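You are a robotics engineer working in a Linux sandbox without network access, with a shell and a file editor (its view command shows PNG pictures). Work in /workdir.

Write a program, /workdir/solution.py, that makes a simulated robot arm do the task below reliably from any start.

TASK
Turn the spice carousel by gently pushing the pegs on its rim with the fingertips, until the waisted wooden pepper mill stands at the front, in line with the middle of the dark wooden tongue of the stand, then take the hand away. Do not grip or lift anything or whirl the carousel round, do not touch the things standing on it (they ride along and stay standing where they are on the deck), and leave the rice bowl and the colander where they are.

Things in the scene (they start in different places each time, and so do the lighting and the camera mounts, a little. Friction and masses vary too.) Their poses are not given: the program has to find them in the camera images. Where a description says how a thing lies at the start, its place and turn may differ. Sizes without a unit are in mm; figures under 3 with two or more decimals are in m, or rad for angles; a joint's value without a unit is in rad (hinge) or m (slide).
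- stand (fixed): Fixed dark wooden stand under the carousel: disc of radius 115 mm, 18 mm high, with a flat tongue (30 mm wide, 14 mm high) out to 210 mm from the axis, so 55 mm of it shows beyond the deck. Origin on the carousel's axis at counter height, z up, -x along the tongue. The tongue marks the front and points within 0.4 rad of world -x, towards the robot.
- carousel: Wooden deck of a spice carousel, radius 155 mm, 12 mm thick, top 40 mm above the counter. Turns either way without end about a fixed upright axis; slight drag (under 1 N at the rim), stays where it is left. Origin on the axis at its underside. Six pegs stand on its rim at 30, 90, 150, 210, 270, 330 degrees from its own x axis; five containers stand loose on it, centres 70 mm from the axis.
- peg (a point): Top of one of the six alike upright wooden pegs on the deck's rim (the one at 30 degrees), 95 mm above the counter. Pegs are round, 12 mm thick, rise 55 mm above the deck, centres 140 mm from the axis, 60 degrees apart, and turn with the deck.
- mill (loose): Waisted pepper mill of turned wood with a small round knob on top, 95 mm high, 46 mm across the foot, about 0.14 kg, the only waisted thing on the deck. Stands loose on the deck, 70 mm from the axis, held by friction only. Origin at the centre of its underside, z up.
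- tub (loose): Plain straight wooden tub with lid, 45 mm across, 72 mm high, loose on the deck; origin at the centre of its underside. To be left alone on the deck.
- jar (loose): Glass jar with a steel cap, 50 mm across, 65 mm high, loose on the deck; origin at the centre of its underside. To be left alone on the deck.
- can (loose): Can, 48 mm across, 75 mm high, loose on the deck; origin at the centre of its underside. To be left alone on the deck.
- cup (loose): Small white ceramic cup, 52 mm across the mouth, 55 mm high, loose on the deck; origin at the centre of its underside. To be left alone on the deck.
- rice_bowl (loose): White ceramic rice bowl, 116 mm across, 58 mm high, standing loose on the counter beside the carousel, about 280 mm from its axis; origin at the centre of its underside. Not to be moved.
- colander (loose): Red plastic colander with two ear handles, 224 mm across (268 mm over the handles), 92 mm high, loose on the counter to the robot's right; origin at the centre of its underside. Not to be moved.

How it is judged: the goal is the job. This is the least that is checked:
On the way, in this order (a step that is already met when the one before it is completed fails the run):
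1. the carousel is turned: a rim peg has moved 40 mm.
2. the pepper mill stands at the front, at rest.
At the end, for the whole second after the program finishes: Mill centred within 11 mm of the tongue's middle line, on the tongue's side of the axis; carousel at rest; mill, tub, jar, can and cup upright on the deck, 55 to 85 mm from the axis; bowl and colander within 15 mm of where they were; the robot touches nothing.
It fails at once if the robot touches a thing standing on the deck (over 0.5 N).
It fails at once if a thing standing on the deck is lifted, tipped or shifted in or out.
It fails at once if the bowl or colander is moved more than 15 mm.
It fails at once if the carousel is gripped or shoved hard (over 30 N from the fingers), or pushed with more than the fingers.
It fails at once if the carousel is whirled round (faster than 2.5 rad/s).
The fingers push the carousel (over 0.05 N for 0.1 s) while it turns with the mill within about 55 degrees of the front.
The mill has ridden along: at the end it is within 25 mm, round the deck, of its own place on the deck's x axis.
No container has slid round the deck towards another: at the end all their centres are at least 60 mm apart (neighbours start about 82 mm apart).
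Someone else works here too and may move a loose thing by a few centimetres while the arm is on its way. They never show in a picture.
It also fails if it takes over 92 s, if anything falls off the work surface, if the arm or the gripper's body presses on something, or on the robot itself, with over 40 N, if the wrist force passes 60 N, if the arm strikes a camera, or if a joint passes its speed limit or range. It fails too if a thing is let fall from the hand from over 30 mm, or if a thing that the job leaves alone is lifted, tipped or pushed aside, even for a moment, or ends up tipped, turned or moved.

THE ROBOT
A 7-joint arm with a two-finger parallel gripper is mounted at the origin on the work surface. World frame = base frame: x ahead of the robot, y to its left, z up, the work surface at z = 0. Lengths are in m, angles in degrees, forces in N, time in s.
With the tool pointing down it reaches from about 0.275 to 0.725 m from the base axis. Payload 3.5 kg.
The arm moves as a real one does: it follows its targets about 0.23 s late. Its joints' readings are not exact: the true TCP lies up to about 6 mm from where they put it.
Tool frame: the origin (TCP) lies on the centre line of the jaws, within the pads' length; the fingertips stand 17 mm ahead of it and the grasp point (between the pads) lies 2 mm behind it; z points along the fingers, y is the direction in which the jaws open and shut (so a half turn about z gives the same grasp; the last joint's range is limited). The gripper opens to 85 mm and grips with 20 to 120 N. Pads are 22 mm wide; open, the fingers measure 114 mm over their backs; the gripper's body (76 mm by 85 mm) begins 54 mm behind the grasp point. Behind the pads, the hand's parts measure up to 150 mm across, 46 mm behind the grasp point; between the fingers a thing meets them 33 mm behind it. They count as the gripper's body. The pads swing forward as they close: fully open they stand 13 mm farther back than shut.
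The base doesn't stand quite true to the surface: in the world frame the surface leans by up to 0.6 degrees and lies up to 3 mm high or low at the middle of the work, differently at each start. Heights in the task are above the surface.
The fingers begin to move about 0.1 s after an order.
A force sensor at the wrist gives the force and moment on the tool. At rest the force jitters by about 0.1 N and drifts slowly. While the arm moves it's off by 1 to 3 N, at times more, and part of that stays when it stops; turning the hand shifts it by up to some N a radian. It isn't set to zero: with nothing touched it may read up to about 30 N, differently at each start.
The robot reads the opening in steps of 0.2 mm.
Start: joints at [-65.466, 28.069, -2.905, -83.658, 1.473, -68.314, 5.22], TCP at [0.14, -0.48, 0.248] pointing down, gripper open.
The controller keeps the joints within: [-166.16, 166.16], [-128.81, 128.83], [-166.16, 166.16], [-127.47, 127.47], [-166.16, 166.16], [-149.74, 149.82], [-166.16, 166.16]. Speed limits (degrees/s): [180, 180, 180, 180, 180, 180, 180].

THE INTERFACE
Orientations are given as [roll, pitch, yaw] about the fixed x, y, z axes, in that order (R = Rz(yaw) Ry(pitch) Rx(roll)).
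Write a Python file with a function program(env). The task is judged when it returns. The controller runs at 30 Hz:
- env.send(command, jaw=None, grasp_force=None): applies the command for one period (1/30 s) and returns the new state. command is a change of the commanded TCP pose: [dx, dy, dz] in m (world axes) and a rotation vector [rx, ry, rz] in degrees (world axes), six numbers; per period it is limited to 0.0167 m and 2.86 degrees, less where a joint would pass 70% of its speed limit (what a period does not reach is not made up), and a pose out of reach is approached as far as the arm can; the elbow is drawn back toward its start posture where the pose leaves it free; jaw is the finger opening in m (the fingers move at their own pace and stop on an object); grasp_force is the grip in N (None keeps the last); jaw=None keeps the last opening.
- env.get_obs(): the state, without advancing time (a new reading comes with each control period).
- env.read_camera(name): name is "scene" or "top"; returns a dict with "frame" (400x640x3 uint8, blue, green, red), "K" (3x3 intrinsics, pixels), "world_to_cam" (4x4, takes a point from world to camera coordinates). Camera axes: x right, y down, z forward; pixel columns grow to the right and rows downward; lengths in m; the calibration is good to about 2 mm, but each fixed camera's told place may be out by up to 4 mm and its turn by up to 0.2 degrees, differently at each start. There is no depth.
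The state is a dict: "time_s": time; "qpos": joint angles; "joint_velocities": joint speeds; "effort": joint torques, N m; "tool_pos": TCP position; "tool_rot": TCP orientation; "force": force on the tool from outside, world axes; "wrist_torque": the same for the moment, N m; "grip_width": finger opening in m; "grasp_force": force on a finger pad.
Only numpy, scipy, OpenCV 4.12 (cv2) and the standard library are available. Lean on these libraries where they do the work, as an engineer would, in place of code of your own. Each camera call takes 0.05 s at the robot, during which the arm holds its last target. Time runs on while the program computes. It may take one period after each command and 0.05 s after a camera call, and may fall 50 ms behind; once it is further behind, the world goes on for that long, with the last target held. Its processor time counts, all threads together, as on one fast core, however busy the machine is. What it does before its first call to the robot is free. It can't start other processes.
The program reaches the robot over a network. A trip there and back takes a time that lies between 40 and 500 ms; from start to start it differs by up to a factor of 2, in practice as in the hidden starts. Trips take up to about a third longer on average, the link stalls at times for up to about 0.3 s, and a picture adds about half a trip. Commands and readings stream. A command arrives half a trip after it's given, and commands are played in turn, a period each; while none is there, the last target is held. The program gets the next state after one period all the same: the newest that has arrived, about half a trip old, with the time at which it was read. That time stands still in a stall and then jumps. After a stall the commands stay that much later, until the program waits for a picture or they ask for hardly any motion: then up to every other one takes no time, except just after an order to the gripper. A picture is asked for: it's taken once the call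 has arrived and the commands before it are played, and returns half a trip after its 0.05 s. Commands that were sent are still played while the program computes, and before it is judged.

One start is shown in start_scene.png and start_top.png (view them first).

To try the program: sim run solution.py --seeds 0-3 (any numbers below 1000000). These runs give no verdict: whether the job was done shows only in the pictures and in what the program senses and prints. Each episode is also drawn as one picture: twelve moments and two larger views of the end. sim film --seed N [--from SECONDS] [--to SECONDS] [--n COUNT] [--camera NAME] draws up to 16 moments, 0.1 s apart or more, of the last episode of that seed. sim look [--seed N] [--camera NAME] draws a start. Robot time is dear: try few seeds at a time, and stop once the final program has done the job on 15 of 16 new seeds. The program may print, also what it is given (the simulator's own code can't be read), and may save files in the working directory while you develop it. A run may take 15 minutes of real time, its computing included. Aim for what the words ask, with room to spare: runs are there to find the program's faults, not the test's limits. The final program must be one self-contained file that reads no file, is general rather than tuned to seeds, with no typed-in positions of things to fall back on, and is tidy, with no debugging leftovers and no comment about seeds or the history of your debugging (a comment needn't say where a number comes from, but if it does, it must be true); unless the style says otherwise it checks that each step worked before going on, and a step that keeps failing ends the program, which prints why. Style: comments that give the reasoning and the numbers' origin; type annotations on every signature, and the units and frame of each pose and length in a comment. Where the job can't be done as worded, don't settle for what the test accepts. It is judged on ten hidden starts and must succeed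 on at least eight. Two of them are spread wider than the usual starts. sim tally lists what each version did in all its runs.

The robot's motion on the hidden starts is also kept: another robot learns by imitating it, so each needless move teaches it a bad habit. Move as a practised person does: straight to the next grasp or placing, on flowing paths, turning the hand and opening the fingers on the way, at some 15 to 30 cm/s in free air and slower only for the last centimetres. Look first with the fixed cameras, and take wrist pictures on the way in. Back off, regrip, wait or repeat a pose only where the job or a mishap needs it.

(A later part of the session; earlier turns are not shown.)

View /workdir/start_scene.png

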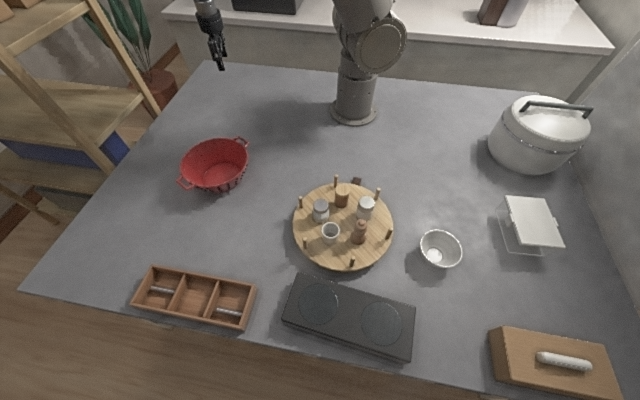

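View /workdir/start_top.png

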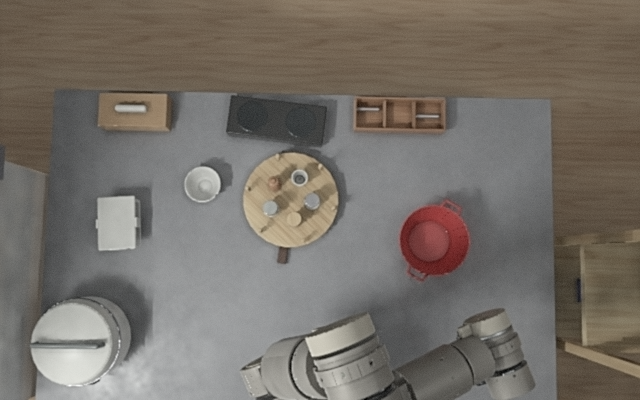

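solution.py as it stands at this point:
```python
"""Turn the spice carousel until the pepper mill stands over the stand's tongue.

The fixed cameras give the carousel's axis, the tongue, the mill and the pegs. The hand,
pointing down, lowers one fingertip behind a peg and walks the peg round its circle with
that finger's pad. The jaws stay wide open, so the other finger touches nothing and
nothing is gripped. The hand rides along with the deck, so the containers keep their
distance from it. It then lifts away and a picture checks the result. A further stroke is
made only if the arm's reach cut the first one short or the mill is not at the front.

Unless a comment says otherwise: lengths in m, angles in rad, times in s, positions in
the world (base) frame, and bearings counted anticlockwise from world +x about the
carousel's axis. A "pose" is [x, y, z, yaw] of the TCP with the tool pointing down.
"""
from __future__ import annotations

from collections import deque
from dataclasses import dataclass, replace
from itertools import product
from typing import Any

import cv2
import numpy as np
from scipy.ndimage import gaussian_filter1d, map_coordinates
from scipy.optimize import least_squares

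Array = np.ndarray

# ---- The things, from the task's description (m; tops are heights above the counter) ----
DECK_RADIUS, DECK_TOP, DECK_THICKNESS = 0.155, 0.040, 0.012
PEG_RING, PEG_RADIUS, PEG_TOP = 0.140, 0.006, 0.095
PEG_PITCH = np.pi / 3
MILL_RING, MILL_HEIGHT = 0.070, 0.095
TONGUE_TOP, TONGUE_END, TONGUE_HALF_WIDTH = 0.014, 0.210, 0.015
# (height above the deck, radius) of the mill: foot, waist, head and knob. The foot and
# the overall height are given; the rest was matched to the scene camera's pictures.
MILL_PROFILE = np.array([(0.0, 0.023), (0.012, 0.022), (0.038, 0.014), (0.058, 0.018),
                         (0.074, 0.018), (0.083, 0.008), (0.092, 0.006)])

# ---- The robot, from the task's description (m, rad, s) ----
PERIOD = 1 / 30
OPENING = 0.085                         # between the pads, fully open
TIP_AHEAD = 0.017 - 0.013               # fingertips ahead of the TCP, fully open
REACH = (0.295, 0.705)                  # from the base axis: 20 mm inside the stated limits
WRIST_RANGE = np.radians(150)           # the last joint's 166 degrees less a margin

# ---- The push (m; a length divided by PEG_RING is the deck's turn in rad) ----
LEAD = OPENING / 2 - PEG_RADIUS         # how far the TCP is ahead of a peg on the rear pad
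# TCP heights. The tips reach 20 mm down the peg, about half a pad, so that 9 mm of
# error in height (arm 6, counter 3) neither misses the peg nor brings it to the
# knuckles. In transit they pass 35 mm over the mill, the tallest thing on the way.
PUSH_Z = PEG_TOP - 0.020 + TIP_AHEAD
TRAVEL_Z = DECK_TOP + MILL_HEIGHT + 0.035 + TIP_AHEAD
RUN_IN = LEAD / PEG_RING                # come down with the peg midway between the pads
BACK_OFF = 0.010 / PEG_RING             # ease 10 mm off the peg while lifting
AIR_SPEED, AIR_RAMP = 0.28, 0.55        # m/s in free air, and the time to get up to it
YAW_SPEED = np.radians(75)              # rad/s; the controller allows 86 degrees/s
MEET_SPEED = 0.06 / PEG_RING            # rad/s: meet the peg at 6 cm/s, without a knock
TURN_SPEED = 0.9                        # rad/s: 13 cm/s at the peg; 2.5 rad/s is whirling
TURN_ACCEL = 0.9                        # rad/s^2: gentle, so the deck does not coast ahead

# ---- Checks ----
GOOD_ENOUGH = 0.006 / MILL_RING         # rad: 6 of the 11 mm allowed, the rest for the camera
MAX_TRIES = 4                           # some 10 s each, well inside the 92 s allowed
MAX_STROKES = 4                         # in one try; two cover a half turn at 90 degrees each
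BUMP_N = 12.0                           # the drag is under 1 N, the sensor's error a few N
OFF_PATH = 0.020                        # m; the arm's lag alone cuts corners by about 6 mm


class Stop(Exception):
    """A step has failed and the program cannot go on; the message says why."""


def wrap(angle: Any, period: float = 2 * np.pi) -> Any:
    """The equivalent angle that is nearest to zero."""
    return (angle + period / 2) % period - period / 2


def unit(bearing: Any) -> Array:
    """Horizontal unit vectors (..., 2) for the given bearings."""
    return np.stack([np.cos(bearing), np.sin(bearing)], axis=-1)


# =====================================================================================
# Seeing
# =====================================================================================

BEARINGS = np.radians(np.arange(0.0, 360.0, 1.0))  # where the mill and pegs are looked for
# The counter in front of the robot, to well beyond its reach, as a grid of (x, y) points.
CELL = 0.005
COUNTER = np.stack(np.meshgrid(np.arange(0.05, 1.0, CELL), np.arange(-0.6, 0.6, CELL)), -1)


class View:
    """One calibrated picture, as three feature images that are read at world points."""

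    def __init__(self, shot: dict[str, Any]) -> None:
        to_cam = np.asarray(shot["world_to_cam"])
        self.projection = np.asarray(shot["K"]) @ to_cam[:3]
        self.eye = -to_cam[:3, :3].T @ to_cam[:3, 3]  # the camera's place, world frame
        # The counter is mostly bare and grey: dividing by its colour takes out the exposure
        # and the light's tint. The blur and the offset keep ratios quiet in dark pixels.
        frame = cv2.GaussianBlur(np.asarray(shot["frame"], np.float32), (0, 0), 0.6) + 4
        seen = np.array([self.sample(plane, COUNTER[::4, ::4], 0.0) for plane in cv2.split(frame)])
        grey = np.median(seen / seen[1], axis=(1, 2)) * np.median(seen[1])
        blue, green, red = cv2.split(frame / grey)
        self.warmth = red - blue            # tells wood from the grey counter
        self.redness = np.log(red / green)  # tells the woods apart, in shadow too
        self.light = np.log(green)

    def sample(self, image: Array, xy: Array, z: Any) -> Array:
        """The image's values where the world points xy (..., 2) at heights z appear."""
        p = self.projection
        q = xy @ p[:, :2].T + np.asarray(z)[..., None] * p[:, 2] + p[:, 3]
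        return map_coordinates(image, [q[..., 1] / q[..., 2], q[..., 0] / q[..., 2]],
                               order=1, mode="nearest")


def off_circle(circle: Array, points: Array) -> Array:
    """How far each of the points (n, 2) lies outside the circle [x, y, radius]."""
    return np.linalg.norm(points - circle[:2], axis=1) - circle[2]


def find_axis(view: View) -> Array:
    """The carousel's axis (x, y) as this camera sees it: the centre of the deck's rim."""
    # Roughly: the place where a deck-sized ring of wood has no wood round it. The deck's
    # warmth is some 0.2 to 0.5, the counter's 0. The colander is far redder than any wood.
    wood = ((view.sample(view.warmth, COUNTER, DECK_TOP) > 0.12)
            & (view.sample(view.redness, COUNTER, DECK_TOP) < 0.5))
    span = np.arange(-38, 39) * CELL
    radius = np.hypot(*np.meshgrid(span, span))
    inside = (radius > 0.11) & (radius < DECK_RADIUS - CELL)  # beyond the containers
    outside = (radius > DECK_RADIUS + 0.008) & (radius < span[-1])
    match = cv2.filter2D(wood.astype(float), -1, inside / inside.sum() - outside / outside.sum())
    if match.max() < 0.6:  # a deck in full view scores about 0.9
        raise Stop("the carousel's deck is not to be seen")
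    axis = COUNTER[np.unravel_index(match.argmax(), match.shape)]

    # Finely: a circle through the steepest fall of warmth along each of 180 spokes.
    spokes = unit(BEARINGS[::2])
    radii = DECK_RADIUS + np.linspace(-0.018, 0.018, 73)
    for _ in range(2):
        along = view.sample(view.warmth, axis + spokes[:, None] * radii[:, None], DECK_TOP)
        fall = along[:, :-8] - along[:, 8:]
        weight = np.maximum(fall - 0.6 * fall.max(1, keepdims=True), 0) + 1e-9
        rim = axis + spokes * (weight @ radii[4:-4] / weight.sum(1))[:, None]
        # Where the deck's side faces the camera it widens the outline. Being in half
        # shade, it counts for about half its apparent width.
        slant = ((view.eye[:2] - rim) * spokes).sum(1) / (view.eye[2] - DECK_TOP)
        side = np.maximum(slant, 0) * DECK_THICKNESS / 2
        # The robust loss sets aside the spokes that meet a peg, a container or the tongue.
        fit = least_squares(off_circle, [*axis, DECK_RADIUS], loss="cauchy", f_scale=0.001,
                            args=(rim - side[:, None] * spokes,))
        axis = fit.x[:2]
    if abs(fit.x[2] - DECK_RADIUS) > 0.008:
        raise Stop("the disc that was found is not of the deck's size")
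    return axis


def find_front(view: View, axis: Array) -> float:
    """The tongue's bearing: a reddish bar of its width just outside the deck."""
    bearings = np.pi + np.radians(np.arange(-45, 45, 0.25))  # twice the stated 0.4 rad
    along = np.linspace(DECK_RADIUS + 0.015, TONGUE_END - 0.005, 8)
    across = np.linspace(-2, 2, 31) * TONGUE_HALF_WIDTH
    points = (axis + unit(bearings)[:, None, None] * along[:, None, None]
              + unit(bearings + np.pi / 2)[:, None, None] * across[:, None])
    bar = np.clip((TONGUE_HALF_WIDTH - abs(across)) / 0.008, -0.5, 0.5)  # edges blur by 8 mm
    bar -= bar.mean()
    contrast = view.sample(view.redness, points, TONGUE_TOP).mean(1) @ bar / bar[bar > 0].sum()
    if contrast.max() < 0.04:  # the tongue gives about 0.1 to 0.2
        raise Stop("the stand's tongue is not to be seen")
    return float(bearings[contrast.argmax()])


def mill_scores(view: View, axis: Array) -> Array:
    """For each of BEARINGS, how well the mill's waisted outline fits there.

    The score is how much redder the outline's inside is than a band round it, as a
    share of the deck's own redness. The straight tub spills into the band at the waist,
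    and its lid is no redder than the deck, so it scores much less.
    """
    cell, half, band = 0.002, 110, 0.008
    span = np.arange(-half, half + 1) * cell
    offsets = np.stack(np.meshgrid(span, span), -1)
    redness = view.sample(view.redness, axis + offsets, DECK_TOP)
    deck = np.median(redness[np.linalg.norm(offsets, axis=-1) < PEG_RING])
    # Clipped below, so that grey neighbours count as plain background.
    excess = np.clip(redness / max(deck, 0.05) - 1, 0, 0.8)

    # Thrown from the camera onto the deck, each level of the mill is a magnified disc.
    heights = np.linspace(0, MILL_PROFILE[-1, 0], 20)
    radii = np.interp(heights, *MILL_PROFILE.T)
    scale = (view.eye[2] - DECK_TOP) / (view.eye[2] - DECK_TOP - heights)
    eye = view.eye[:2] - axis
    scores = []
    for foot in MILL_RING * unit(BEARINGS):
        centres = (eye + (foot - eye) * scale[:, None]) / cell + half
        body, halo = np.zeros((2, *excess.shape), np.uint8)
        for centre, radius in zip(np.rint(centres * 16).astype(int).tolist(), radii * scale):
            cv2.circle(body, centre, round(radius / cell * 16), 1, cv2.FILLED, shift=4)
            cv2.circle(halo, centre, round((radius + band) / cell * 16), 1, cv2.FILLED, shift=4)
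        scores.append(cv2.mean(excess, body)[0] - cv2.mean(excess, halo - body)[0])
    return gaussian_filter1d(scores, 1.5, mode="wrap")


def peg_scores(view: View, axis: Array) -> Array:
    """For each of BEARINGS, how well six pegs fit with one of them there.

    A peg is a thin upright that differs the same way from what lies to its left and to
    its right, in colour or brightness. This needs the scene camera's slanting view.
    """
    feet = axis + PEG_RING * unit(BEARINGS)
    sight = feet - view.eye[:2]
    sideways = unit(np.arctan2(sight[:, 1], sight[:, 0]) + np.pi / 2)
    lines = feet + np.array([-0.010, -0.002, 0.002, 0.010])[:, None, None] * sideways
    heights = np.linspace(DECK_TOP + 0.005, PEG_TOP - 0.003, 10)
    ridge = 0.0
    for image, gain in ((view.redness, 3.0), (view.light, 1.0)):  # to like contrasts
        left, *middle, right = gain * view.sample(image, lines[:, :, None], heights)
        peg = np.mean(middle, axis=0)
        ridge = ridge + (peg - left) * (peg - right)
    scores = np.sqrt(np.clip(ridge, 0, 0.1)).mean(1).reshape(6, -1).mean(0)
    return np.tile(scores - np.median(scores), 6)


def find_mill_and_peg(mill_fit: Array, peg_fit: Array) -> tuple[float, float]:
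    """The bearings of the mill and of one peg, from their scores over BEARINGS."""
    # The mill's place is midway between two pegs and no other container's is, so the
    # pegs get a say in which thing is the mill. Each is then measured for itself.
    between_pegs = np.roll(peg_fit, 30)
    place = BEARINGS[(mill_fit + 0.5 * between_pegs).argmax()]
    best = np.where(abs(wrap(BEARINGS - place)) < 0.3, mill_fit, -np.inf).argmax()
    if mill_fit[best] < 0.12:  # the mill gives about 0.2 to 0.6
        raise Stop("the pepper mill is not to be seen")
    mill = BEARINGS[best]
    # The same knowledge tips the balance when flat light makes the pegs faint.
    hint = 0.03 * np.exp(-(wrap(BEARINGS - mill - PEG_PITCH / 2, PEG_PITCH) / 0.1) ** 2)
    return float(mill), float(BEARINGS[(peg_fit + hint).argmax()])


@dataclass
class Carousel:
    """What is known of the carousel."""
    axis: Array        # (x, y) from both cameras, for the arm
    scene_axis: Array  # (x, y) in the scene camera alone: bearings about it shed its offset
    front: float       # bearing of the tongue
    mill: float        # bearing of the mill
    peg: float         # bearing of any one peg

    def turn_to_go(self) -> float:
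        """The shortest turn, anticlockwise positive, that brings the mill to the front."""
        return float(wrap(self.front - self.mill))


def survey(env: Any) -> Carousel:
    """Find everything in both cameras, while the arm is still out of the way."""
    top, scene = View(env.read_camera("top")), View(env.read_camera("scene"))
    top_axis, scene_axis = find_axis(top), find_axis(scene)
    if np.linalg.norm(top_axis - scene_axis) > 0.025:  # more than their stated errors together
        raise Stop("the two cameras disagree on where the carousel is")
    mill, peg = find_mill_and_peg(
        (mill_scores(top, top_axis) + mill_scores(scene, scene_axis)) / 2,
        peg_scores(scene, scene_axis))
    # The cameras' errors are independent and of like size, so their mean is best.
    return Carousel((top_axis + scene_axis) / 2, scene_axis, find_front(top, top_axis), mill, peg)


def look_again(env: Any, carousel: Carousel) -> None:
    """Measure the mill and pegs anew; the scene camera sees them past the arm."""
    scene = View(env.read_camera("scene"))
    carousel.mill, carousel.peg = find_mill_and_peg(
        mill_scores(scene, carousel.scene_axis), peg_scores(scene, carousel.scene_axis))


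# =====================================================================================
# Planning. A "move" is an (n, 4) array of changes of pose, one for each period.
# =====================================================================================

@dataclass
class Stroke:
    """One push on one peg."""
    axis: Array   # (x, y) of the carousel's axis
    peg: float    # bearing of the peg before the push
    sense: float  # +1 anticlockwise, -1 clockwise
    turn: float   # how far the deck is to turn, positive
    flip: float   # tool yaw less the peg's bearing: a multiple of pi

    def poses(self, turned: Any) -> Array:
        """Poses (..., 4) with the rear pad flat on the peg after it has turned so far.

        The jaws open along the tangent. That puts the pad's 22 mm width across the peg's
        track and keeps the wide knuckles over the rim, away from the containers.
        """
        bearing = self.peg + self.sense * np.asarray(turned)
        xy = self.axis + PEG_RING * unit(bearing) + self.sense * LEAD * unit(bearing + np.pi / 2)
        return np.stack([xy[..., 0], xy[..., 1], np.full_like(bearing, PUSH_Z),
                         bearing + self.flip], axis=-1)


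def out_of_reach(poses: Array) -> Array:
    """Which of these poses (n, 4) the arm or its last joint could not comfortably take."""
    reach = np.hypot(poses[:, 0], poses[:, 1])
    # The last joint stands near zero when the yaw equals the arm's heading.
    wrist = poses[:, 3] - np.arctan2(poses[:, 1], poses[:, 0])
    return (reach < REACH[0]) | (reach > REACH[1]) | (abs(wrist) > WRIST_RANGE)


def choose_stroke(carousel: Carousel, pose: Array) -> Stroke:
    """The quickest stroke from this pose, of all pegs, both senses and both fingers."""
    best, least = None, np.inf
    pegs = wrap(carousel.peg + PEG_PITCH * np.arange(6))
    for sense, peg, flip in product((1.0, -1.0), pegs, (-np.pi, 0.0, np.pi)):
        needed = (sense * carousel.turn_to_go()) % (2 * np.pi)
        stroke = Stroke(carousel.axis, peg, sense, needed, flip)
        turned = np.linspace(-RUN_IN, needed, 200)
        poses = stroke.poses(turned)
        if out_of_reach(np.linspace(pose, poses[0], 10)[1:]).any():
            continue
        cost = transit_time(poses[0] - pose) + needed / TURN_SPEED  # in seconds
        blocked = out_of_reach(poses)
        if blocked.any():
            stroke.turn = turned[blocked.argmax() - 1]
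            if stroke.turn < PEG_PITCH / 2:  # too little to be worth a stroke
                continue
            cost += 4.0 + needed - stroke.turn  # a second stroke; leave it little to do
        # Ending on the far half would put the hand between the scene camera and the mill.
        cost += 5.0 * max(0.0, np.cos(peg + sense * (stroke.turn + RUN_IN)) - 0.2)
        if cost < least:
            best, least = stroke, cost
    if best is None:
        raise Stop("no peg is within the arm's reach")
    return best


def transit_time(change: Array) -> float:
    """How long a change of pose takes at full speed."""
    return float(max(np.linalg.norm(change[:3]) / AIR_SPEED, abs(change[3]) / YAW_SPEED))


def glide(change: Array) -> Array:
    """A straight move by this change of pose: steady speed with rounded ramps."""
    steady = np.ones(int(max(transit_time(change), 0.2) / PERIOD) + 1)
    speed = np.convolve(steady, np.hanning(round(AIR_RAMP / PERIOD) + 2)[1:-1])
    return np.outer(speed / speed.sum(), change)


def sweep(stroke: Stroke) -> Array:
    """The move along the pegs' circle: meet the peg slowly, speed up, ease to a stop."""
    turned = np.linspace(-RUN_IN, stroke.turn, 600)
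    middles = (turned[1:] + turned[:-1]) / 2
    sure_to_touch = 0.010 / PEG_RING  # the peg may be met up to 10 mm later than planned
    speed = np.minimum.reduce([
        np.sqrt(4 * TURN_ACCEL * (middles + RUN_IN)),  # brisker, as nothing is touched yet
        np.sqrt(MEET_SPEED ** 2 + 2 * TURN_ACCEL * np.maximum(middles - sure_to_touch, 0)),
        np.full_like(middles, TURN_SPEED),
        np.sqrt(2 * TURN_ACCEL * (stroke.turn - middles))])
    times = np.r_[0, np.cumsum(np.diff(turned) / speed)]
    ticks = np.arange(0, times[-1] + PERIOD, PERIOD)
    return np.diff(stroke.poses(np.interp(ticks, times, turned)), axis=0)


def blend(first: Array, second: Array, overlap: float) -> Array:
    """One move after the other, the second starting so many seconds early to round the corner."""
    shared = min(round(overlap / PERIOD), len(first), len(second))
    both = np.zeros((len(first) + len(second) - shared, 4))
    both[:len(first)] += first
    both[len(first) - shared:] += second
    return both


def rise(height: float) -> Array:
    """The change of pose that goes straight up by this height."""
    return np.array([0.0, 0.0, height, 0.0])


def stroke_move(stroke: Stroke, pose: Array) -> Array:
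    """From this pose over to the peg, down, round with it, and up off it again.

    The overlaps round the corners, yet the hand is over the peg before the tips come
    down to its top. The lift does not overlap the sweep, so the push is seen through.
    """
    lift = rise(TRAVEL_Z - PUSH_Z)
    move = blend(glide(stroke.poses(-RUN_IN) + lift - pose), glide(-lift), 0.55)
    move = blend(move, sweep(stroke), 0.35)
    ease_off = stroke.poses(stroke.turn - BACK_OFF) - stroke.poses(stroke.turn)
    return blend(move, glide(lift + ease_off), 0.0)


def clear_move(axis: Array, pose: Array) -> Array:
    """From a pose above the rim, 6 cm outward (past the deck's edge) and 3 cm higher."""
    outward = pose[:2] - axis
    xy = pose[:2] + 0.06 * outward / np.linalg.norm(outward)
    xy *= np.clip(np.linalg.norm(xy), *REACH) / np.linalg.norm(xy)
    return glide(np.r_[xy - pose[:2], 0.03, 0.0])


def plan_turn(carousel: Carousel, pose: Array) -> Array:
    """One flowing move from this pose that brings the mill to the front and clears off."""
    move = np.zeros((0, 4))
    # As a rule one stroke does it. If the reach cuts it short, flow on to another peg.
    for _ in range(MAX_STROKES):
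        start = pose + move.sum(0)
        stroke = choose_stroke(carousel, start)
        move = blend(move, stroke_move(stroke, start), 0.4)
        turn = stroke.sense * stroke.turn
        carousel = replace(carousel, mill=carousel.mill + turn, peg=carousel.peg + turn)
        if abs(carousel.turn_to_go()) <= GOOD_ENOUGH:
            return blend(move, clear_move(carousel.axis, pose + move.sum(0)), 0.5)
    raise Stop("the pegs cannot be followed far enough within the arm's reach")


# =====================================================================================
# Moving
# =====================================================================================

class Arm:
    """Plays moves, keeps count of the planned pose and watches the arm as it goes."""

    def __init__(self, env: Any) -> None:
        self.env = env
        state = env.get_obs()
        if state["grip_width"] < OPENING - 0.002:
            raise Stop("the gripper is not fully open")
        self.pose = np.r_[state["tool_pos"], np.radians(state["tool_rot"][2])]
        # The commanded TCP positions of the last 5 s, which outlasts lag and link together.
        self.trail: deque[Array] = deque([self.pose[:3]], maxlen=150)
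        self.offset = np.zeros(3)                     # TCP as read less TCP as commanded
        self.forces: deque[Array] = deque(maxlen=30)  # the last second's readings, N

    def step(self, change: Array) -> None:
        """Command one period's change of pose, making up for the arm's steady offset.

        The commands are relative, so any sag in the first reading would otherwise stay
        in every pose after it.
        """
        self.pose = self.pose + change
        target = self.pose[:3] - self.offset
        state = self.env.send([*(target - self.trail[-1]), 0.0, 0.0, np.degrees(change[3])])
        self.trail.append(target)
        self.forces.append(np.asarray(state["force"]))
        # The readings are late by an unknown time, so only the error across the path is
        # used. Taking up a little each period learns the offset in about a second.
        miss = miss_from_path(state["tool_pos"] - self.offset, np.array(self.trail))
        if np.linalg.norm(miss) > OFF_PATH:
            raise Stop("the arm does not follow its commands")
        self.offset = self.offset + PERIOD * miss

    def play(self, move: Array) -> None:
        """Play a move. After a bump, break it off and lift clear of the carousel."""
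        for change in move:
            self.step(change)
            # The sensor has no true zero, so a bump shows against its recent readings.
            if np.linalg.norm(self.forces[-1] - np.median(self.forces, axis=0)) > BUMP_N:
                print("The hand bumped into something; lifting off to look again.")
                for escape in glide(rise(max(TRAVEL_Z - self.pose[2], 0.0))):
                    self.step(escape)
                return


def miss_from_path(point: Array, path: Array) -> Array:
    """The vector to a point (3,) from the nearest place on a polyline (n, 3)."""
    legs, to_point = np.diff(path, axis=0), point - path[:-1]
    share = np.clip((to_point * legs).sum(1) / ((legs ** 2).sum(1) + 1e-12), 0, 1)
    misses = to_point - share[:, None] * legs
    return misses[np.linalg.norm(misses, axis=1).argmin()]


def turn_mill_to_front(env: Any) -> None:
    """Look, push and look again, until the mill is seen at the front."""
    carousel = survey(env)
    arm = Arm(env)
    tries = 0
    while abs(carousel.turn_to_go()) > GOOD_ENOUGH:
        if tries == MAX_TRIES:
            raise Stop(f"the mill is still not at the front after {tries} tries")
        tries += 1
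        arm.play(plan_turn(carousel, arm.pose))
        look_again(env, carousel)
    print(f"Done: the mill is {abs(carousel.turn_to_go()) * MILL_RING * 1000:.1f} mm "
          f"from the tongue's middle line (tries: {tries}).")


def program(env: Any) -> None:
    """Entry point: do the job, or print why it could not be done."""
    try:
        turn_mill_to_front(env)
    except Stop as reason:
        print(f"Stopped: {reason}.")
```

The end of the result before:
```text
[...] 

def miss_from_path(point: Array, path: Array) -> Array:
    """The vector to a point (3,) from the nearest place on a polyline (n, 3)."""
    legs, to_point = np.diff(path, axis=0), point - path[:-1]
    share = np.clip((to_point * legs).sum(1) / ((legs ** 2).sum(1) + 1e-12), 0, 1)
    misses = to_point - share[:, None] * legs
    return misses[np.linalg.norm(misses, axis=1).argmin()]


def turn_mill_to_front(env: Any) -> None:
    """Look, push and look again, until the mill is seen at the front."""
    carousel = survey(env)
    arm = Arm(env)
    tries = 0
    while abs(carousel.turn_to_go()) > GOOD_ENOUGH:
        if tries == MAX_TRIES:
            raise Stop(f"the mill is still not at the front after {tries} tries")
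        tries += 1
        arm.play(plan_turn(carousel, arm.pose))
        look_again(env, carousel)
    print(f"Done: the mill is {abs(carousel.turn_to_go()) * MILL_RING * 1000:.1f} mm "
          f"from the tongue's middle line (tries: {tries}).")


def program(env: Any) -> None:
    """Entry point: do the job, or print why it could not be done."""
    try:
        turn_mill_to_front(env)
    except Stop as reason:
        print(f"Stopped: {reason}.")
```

```bash
cd /workdir; sed -i "s/until the pepper mill stands over the stand's tongue/until the pepper mill is in line with the stand's tongue/; s/# in one try; two cover a half turn at 90 degrees each/# in one try; one is the rule, two near the reach limit/; s/  # to like contrasts/  # gains even out the contrasts/" solution.py; sim run solution.py --seeds 100-107 | grep -v drawn | grep -v printed
cat > ends.py <<'E'
# crop the two end views of each film round the deck; measure the top one without the solution's code
import cv2,numpy as np,glob,sys
T=[]
for s in range(int(sys.argv[1]),int(sys.argv[2])+1):
    im=cv2.imread(sorted(glob.glob('pics/film_*_%d.png'%s))[-1]); col=[]
    for v in (im[675:,:600],im[675:,600:]):
        b,g,r=cv2.split(cv2.GaussianBlur(v.astype(np.float32),(0,0),1)); m=((r-b>22)&(r/(g+1)<1.6)).astype(np.float32)
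        k=np.hypot(*np.mgrid[-64:65,-64:65]); i=(k<44)&(k>34);o=(k>57)&(k<64)
        sc=cv2.filter2D(m,-1,(i/i.sum()-o/o.sum()).astype(np.float32)); y,x=np.unravel_index(cv2.GaussianBlur(sc,(0,0),4).argmax(),sc.shape)
        col.append(cv2.resize(cv2.getRectSubPix(v,(160,160),(float(x),float(y+5))),None,fx=3,fy=3,interpolation=cv2.INTER_CUBIC))
    t=np.vstack(col); cv2.putText(t,str(s),(5,25),0,.8,(0,255,255),2); T.append(t)
cv2.imwrite('z.png',np.vstack([np.hstack(T[i:i+4]) for i in range(0,len(T),4)]))
E
python3 ends.py 100 107
```

View /workdir/z.png

```text
seed 100: ran (9.58 s, 0.12 s of it while the program computed)
  peaks (forces smoothed over 0.04 s; joint_speed as a share of its limit): {'wrist_N': 1.58, 'joint_speed': 0.28}
    Done: the mill is 2.4 mm from the tongue's middle line (tries: 1).
seed 101: ran (11.8 s, 0.13 s of it while the program computed)
  peaks (forces smoothed over 0.04 s; joint_speed as a share of its limit): {'wrist_N': 1.62, 'joint_speed': 0.32}
    Done: the mill is 1.5 mm from the tongue's middle line (tries: 1).
seed 102: ran (11.46 s, 0.12 s of it while the program computed)
  peaks (forces smoothed over 0.04 s; joint_speed as a share of its limit): {'wrist_N': 1.93, 'joint_speed': 0.26}
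    Done: the mill is 1.5 mm from the tongue's middle line (tries: 1).
seed 103: ran (12.15 s, 0.14 s of it while the program computed)
  peaks (forces smoothed over 0.04 s; joint_speed as a share of its limit): {'wrist_N': 1.68, 'joint_speed': 0.36}
    Done: the mill is 2.1 mm from the tongue's middle line (tries: 1).
seed 104: ran (11.87 s, 0.12 s of it while the program computed)
  peaks (forces smoothed over 0.04 s; joint_speed as a share of its limit): {'wrist_N': 1.42, 'joint_speed': 0.34}
    Done: the mill is 2.4 mm from the tongue's middle line (tries: 1).
seed 105: ran (12.07 s, 0.12 s of it while the program computed)
  peaks (forces smoothed over 0.04 s; joint_speed as a share of its limit): {'wrist_N': 1.6, 'joint_speed': 0.27}
    Done: the mill is 3.4 mm from the tongue's middle line (tries: 1).
seed 106: ran (11.02 s, 0.12 s of it while the program computed)
  peaks (forces smoothed over 0.04 s; joint_speed as a share of its limit): {'wrist_N': 1.57, 'joint_speed': 0.32}
    Done: the mill is 5.5 mm from the tongue's middle line (tries: 1).
seed 107: ran (9.67 s, 0.12 s of it while the program computed)
  peaks (forces smoothed over 0.04 s; joint_speed as a share of its limit): {'wrist_N': 1.44, 'joint_speed': 0.28}
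    Done: the mill is 0.0 mm from the tongue's middle line (tries: 1).
8 run
```

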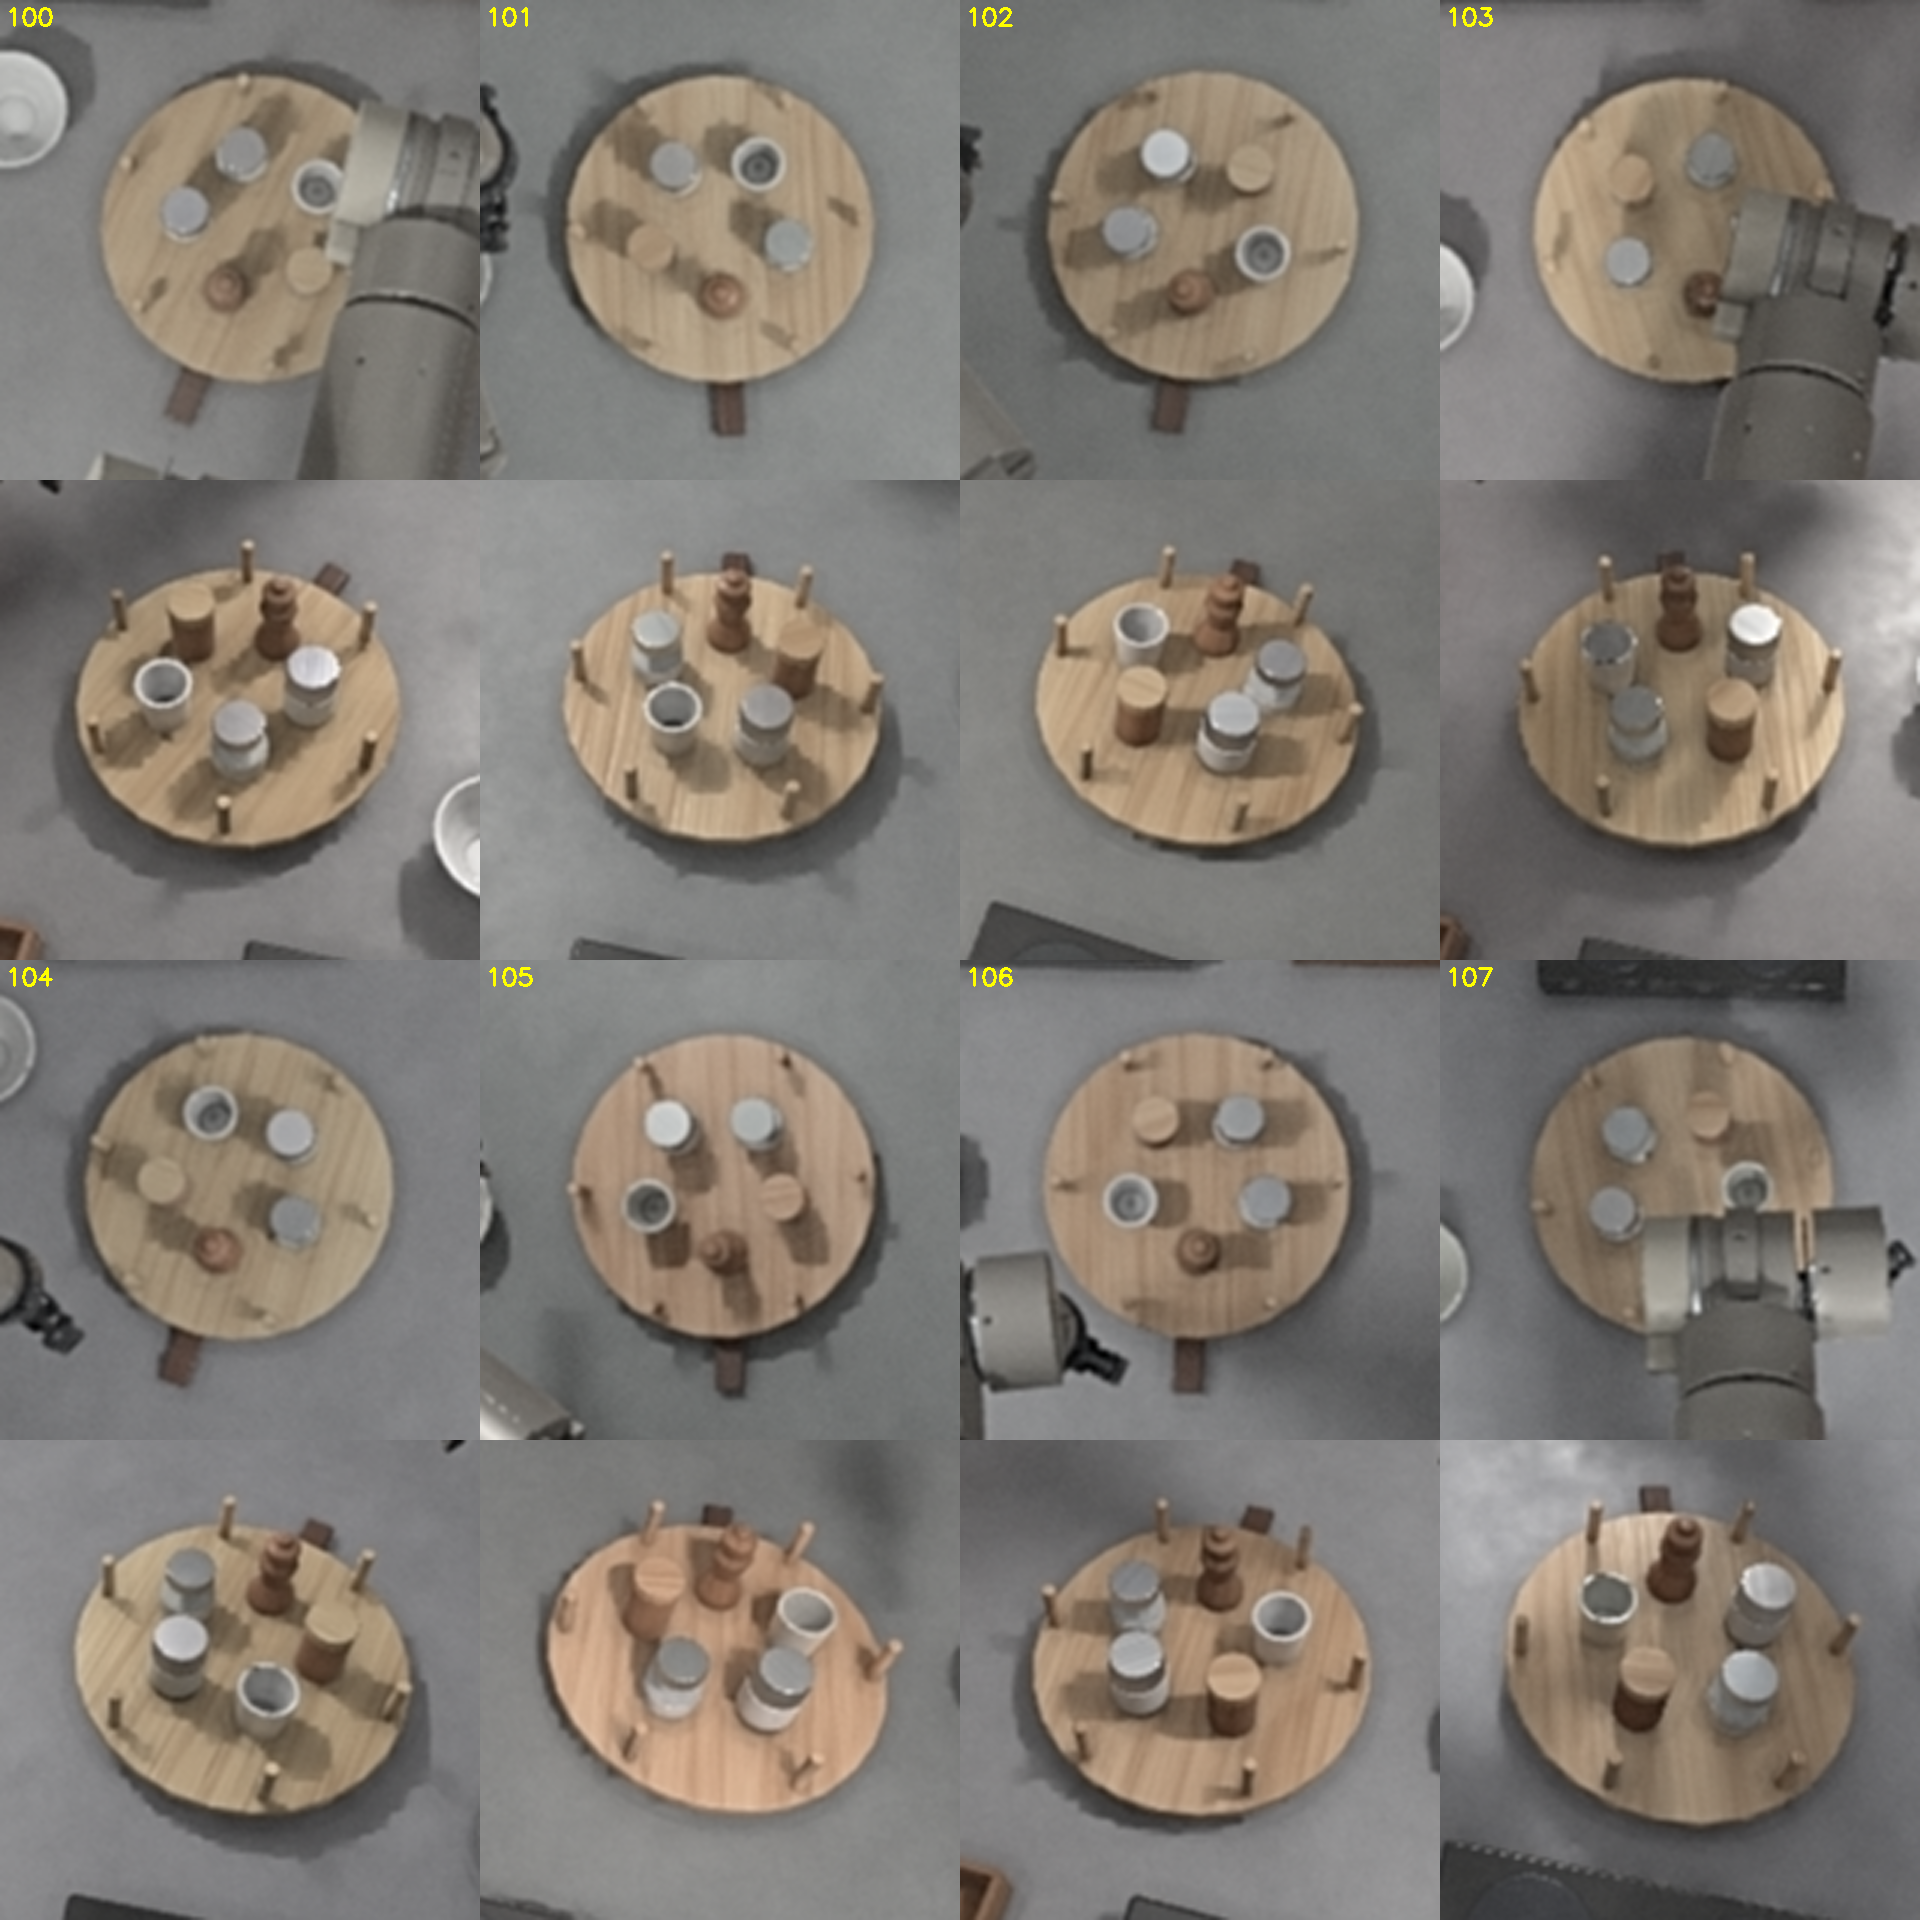

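```bash
cd /workdir; sim run solution.py --seeds 108-115 | grep -v drawn | grep -v printed; python3 ends.py 108 115
```

View /workdir/z.png

```text
seed 108: ran (13.58 s, 0.13 s of it while the program computed)
  peaks (forces smoothed over 0.04 s; joint_speed as a share of its limit): {'wrist_N': 1.6, 'joint_speed': 0.27}
    Done: the mill is 4.0 mm from the tongue's middle line (tries: 2).
seed 109: ran (13.27 s, 0.12 s of it while the program computed)
  peaks (forces smoothed over 0.04 s; joint_speed as a share of its limit): {'wrist_N': 1.51, 'joint_speed': 0.36}
    Done: the mill is 5.5 mm from the tongue's middle line (tries: 1).
seed 110: ran (11.17 s, 0.12 s of it while the program computed)
  peaks (forces smoothed over 0.04 s; joint_speed as a share of its limit): {'wrist_N': 1.57, 'joint_speed': 0.24}
    Done: the mill is 1.2 mm from the tongue's middle line (tries: 1).
seed 111: ran (9.55 s, 0.12 s of it while the program computed)
  peaks (forces smoothed over 0.04 s; joint_speed as a share of its limit): {'wrist_N': 1.48, 'joint_speed': 0.28}
    Done: the mill is 2.4 mm from the tongue's middle line (tries: 1).
seed 112: ran (10.67 s, 0.12 s of it while the program computed)
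  peaks (forces smoothed over 0.04 s; joint_speed as a share of its limit): {'wrist_N': 1.41, 'joint_speed': 0.32}
    Done: the mill is 0.3 mm from the tongue's middle line (tries: 1).
seed 113: ran (9.69 s, 0.12 s of it while the program computed)
  peaks (forces smoothed over 0.04 s; joint_speed as a share of its limit): {'wrist_N': 1.5, 'joint_speed': 0.29}
    Done: the mill is 4.0 mm from the tongue's middle line (tries: 1).
seed 114: ran (11.62 s, 0.12 s of it while the program computed)
  peaks (forces smoothed over 0.04 s; joint_speed as a share of its limit): {'wrist_N': 1.4, 'joint_speed': 0.37}
    Done: the mill is 4.3 mm from the tongue's middle line (tries: 1).
seed 115: ran (11.57 s, 0.13 s of it while the program computed)
  peaks (forces smoothed over 0.04 s; joint_speed as a share of its limit): {'wrist_N': 1.63, 'joint_speed': 0.34}
    Done: the mill is 2.7 mm from the tongue's middle line (tries: 1).
8 run
```

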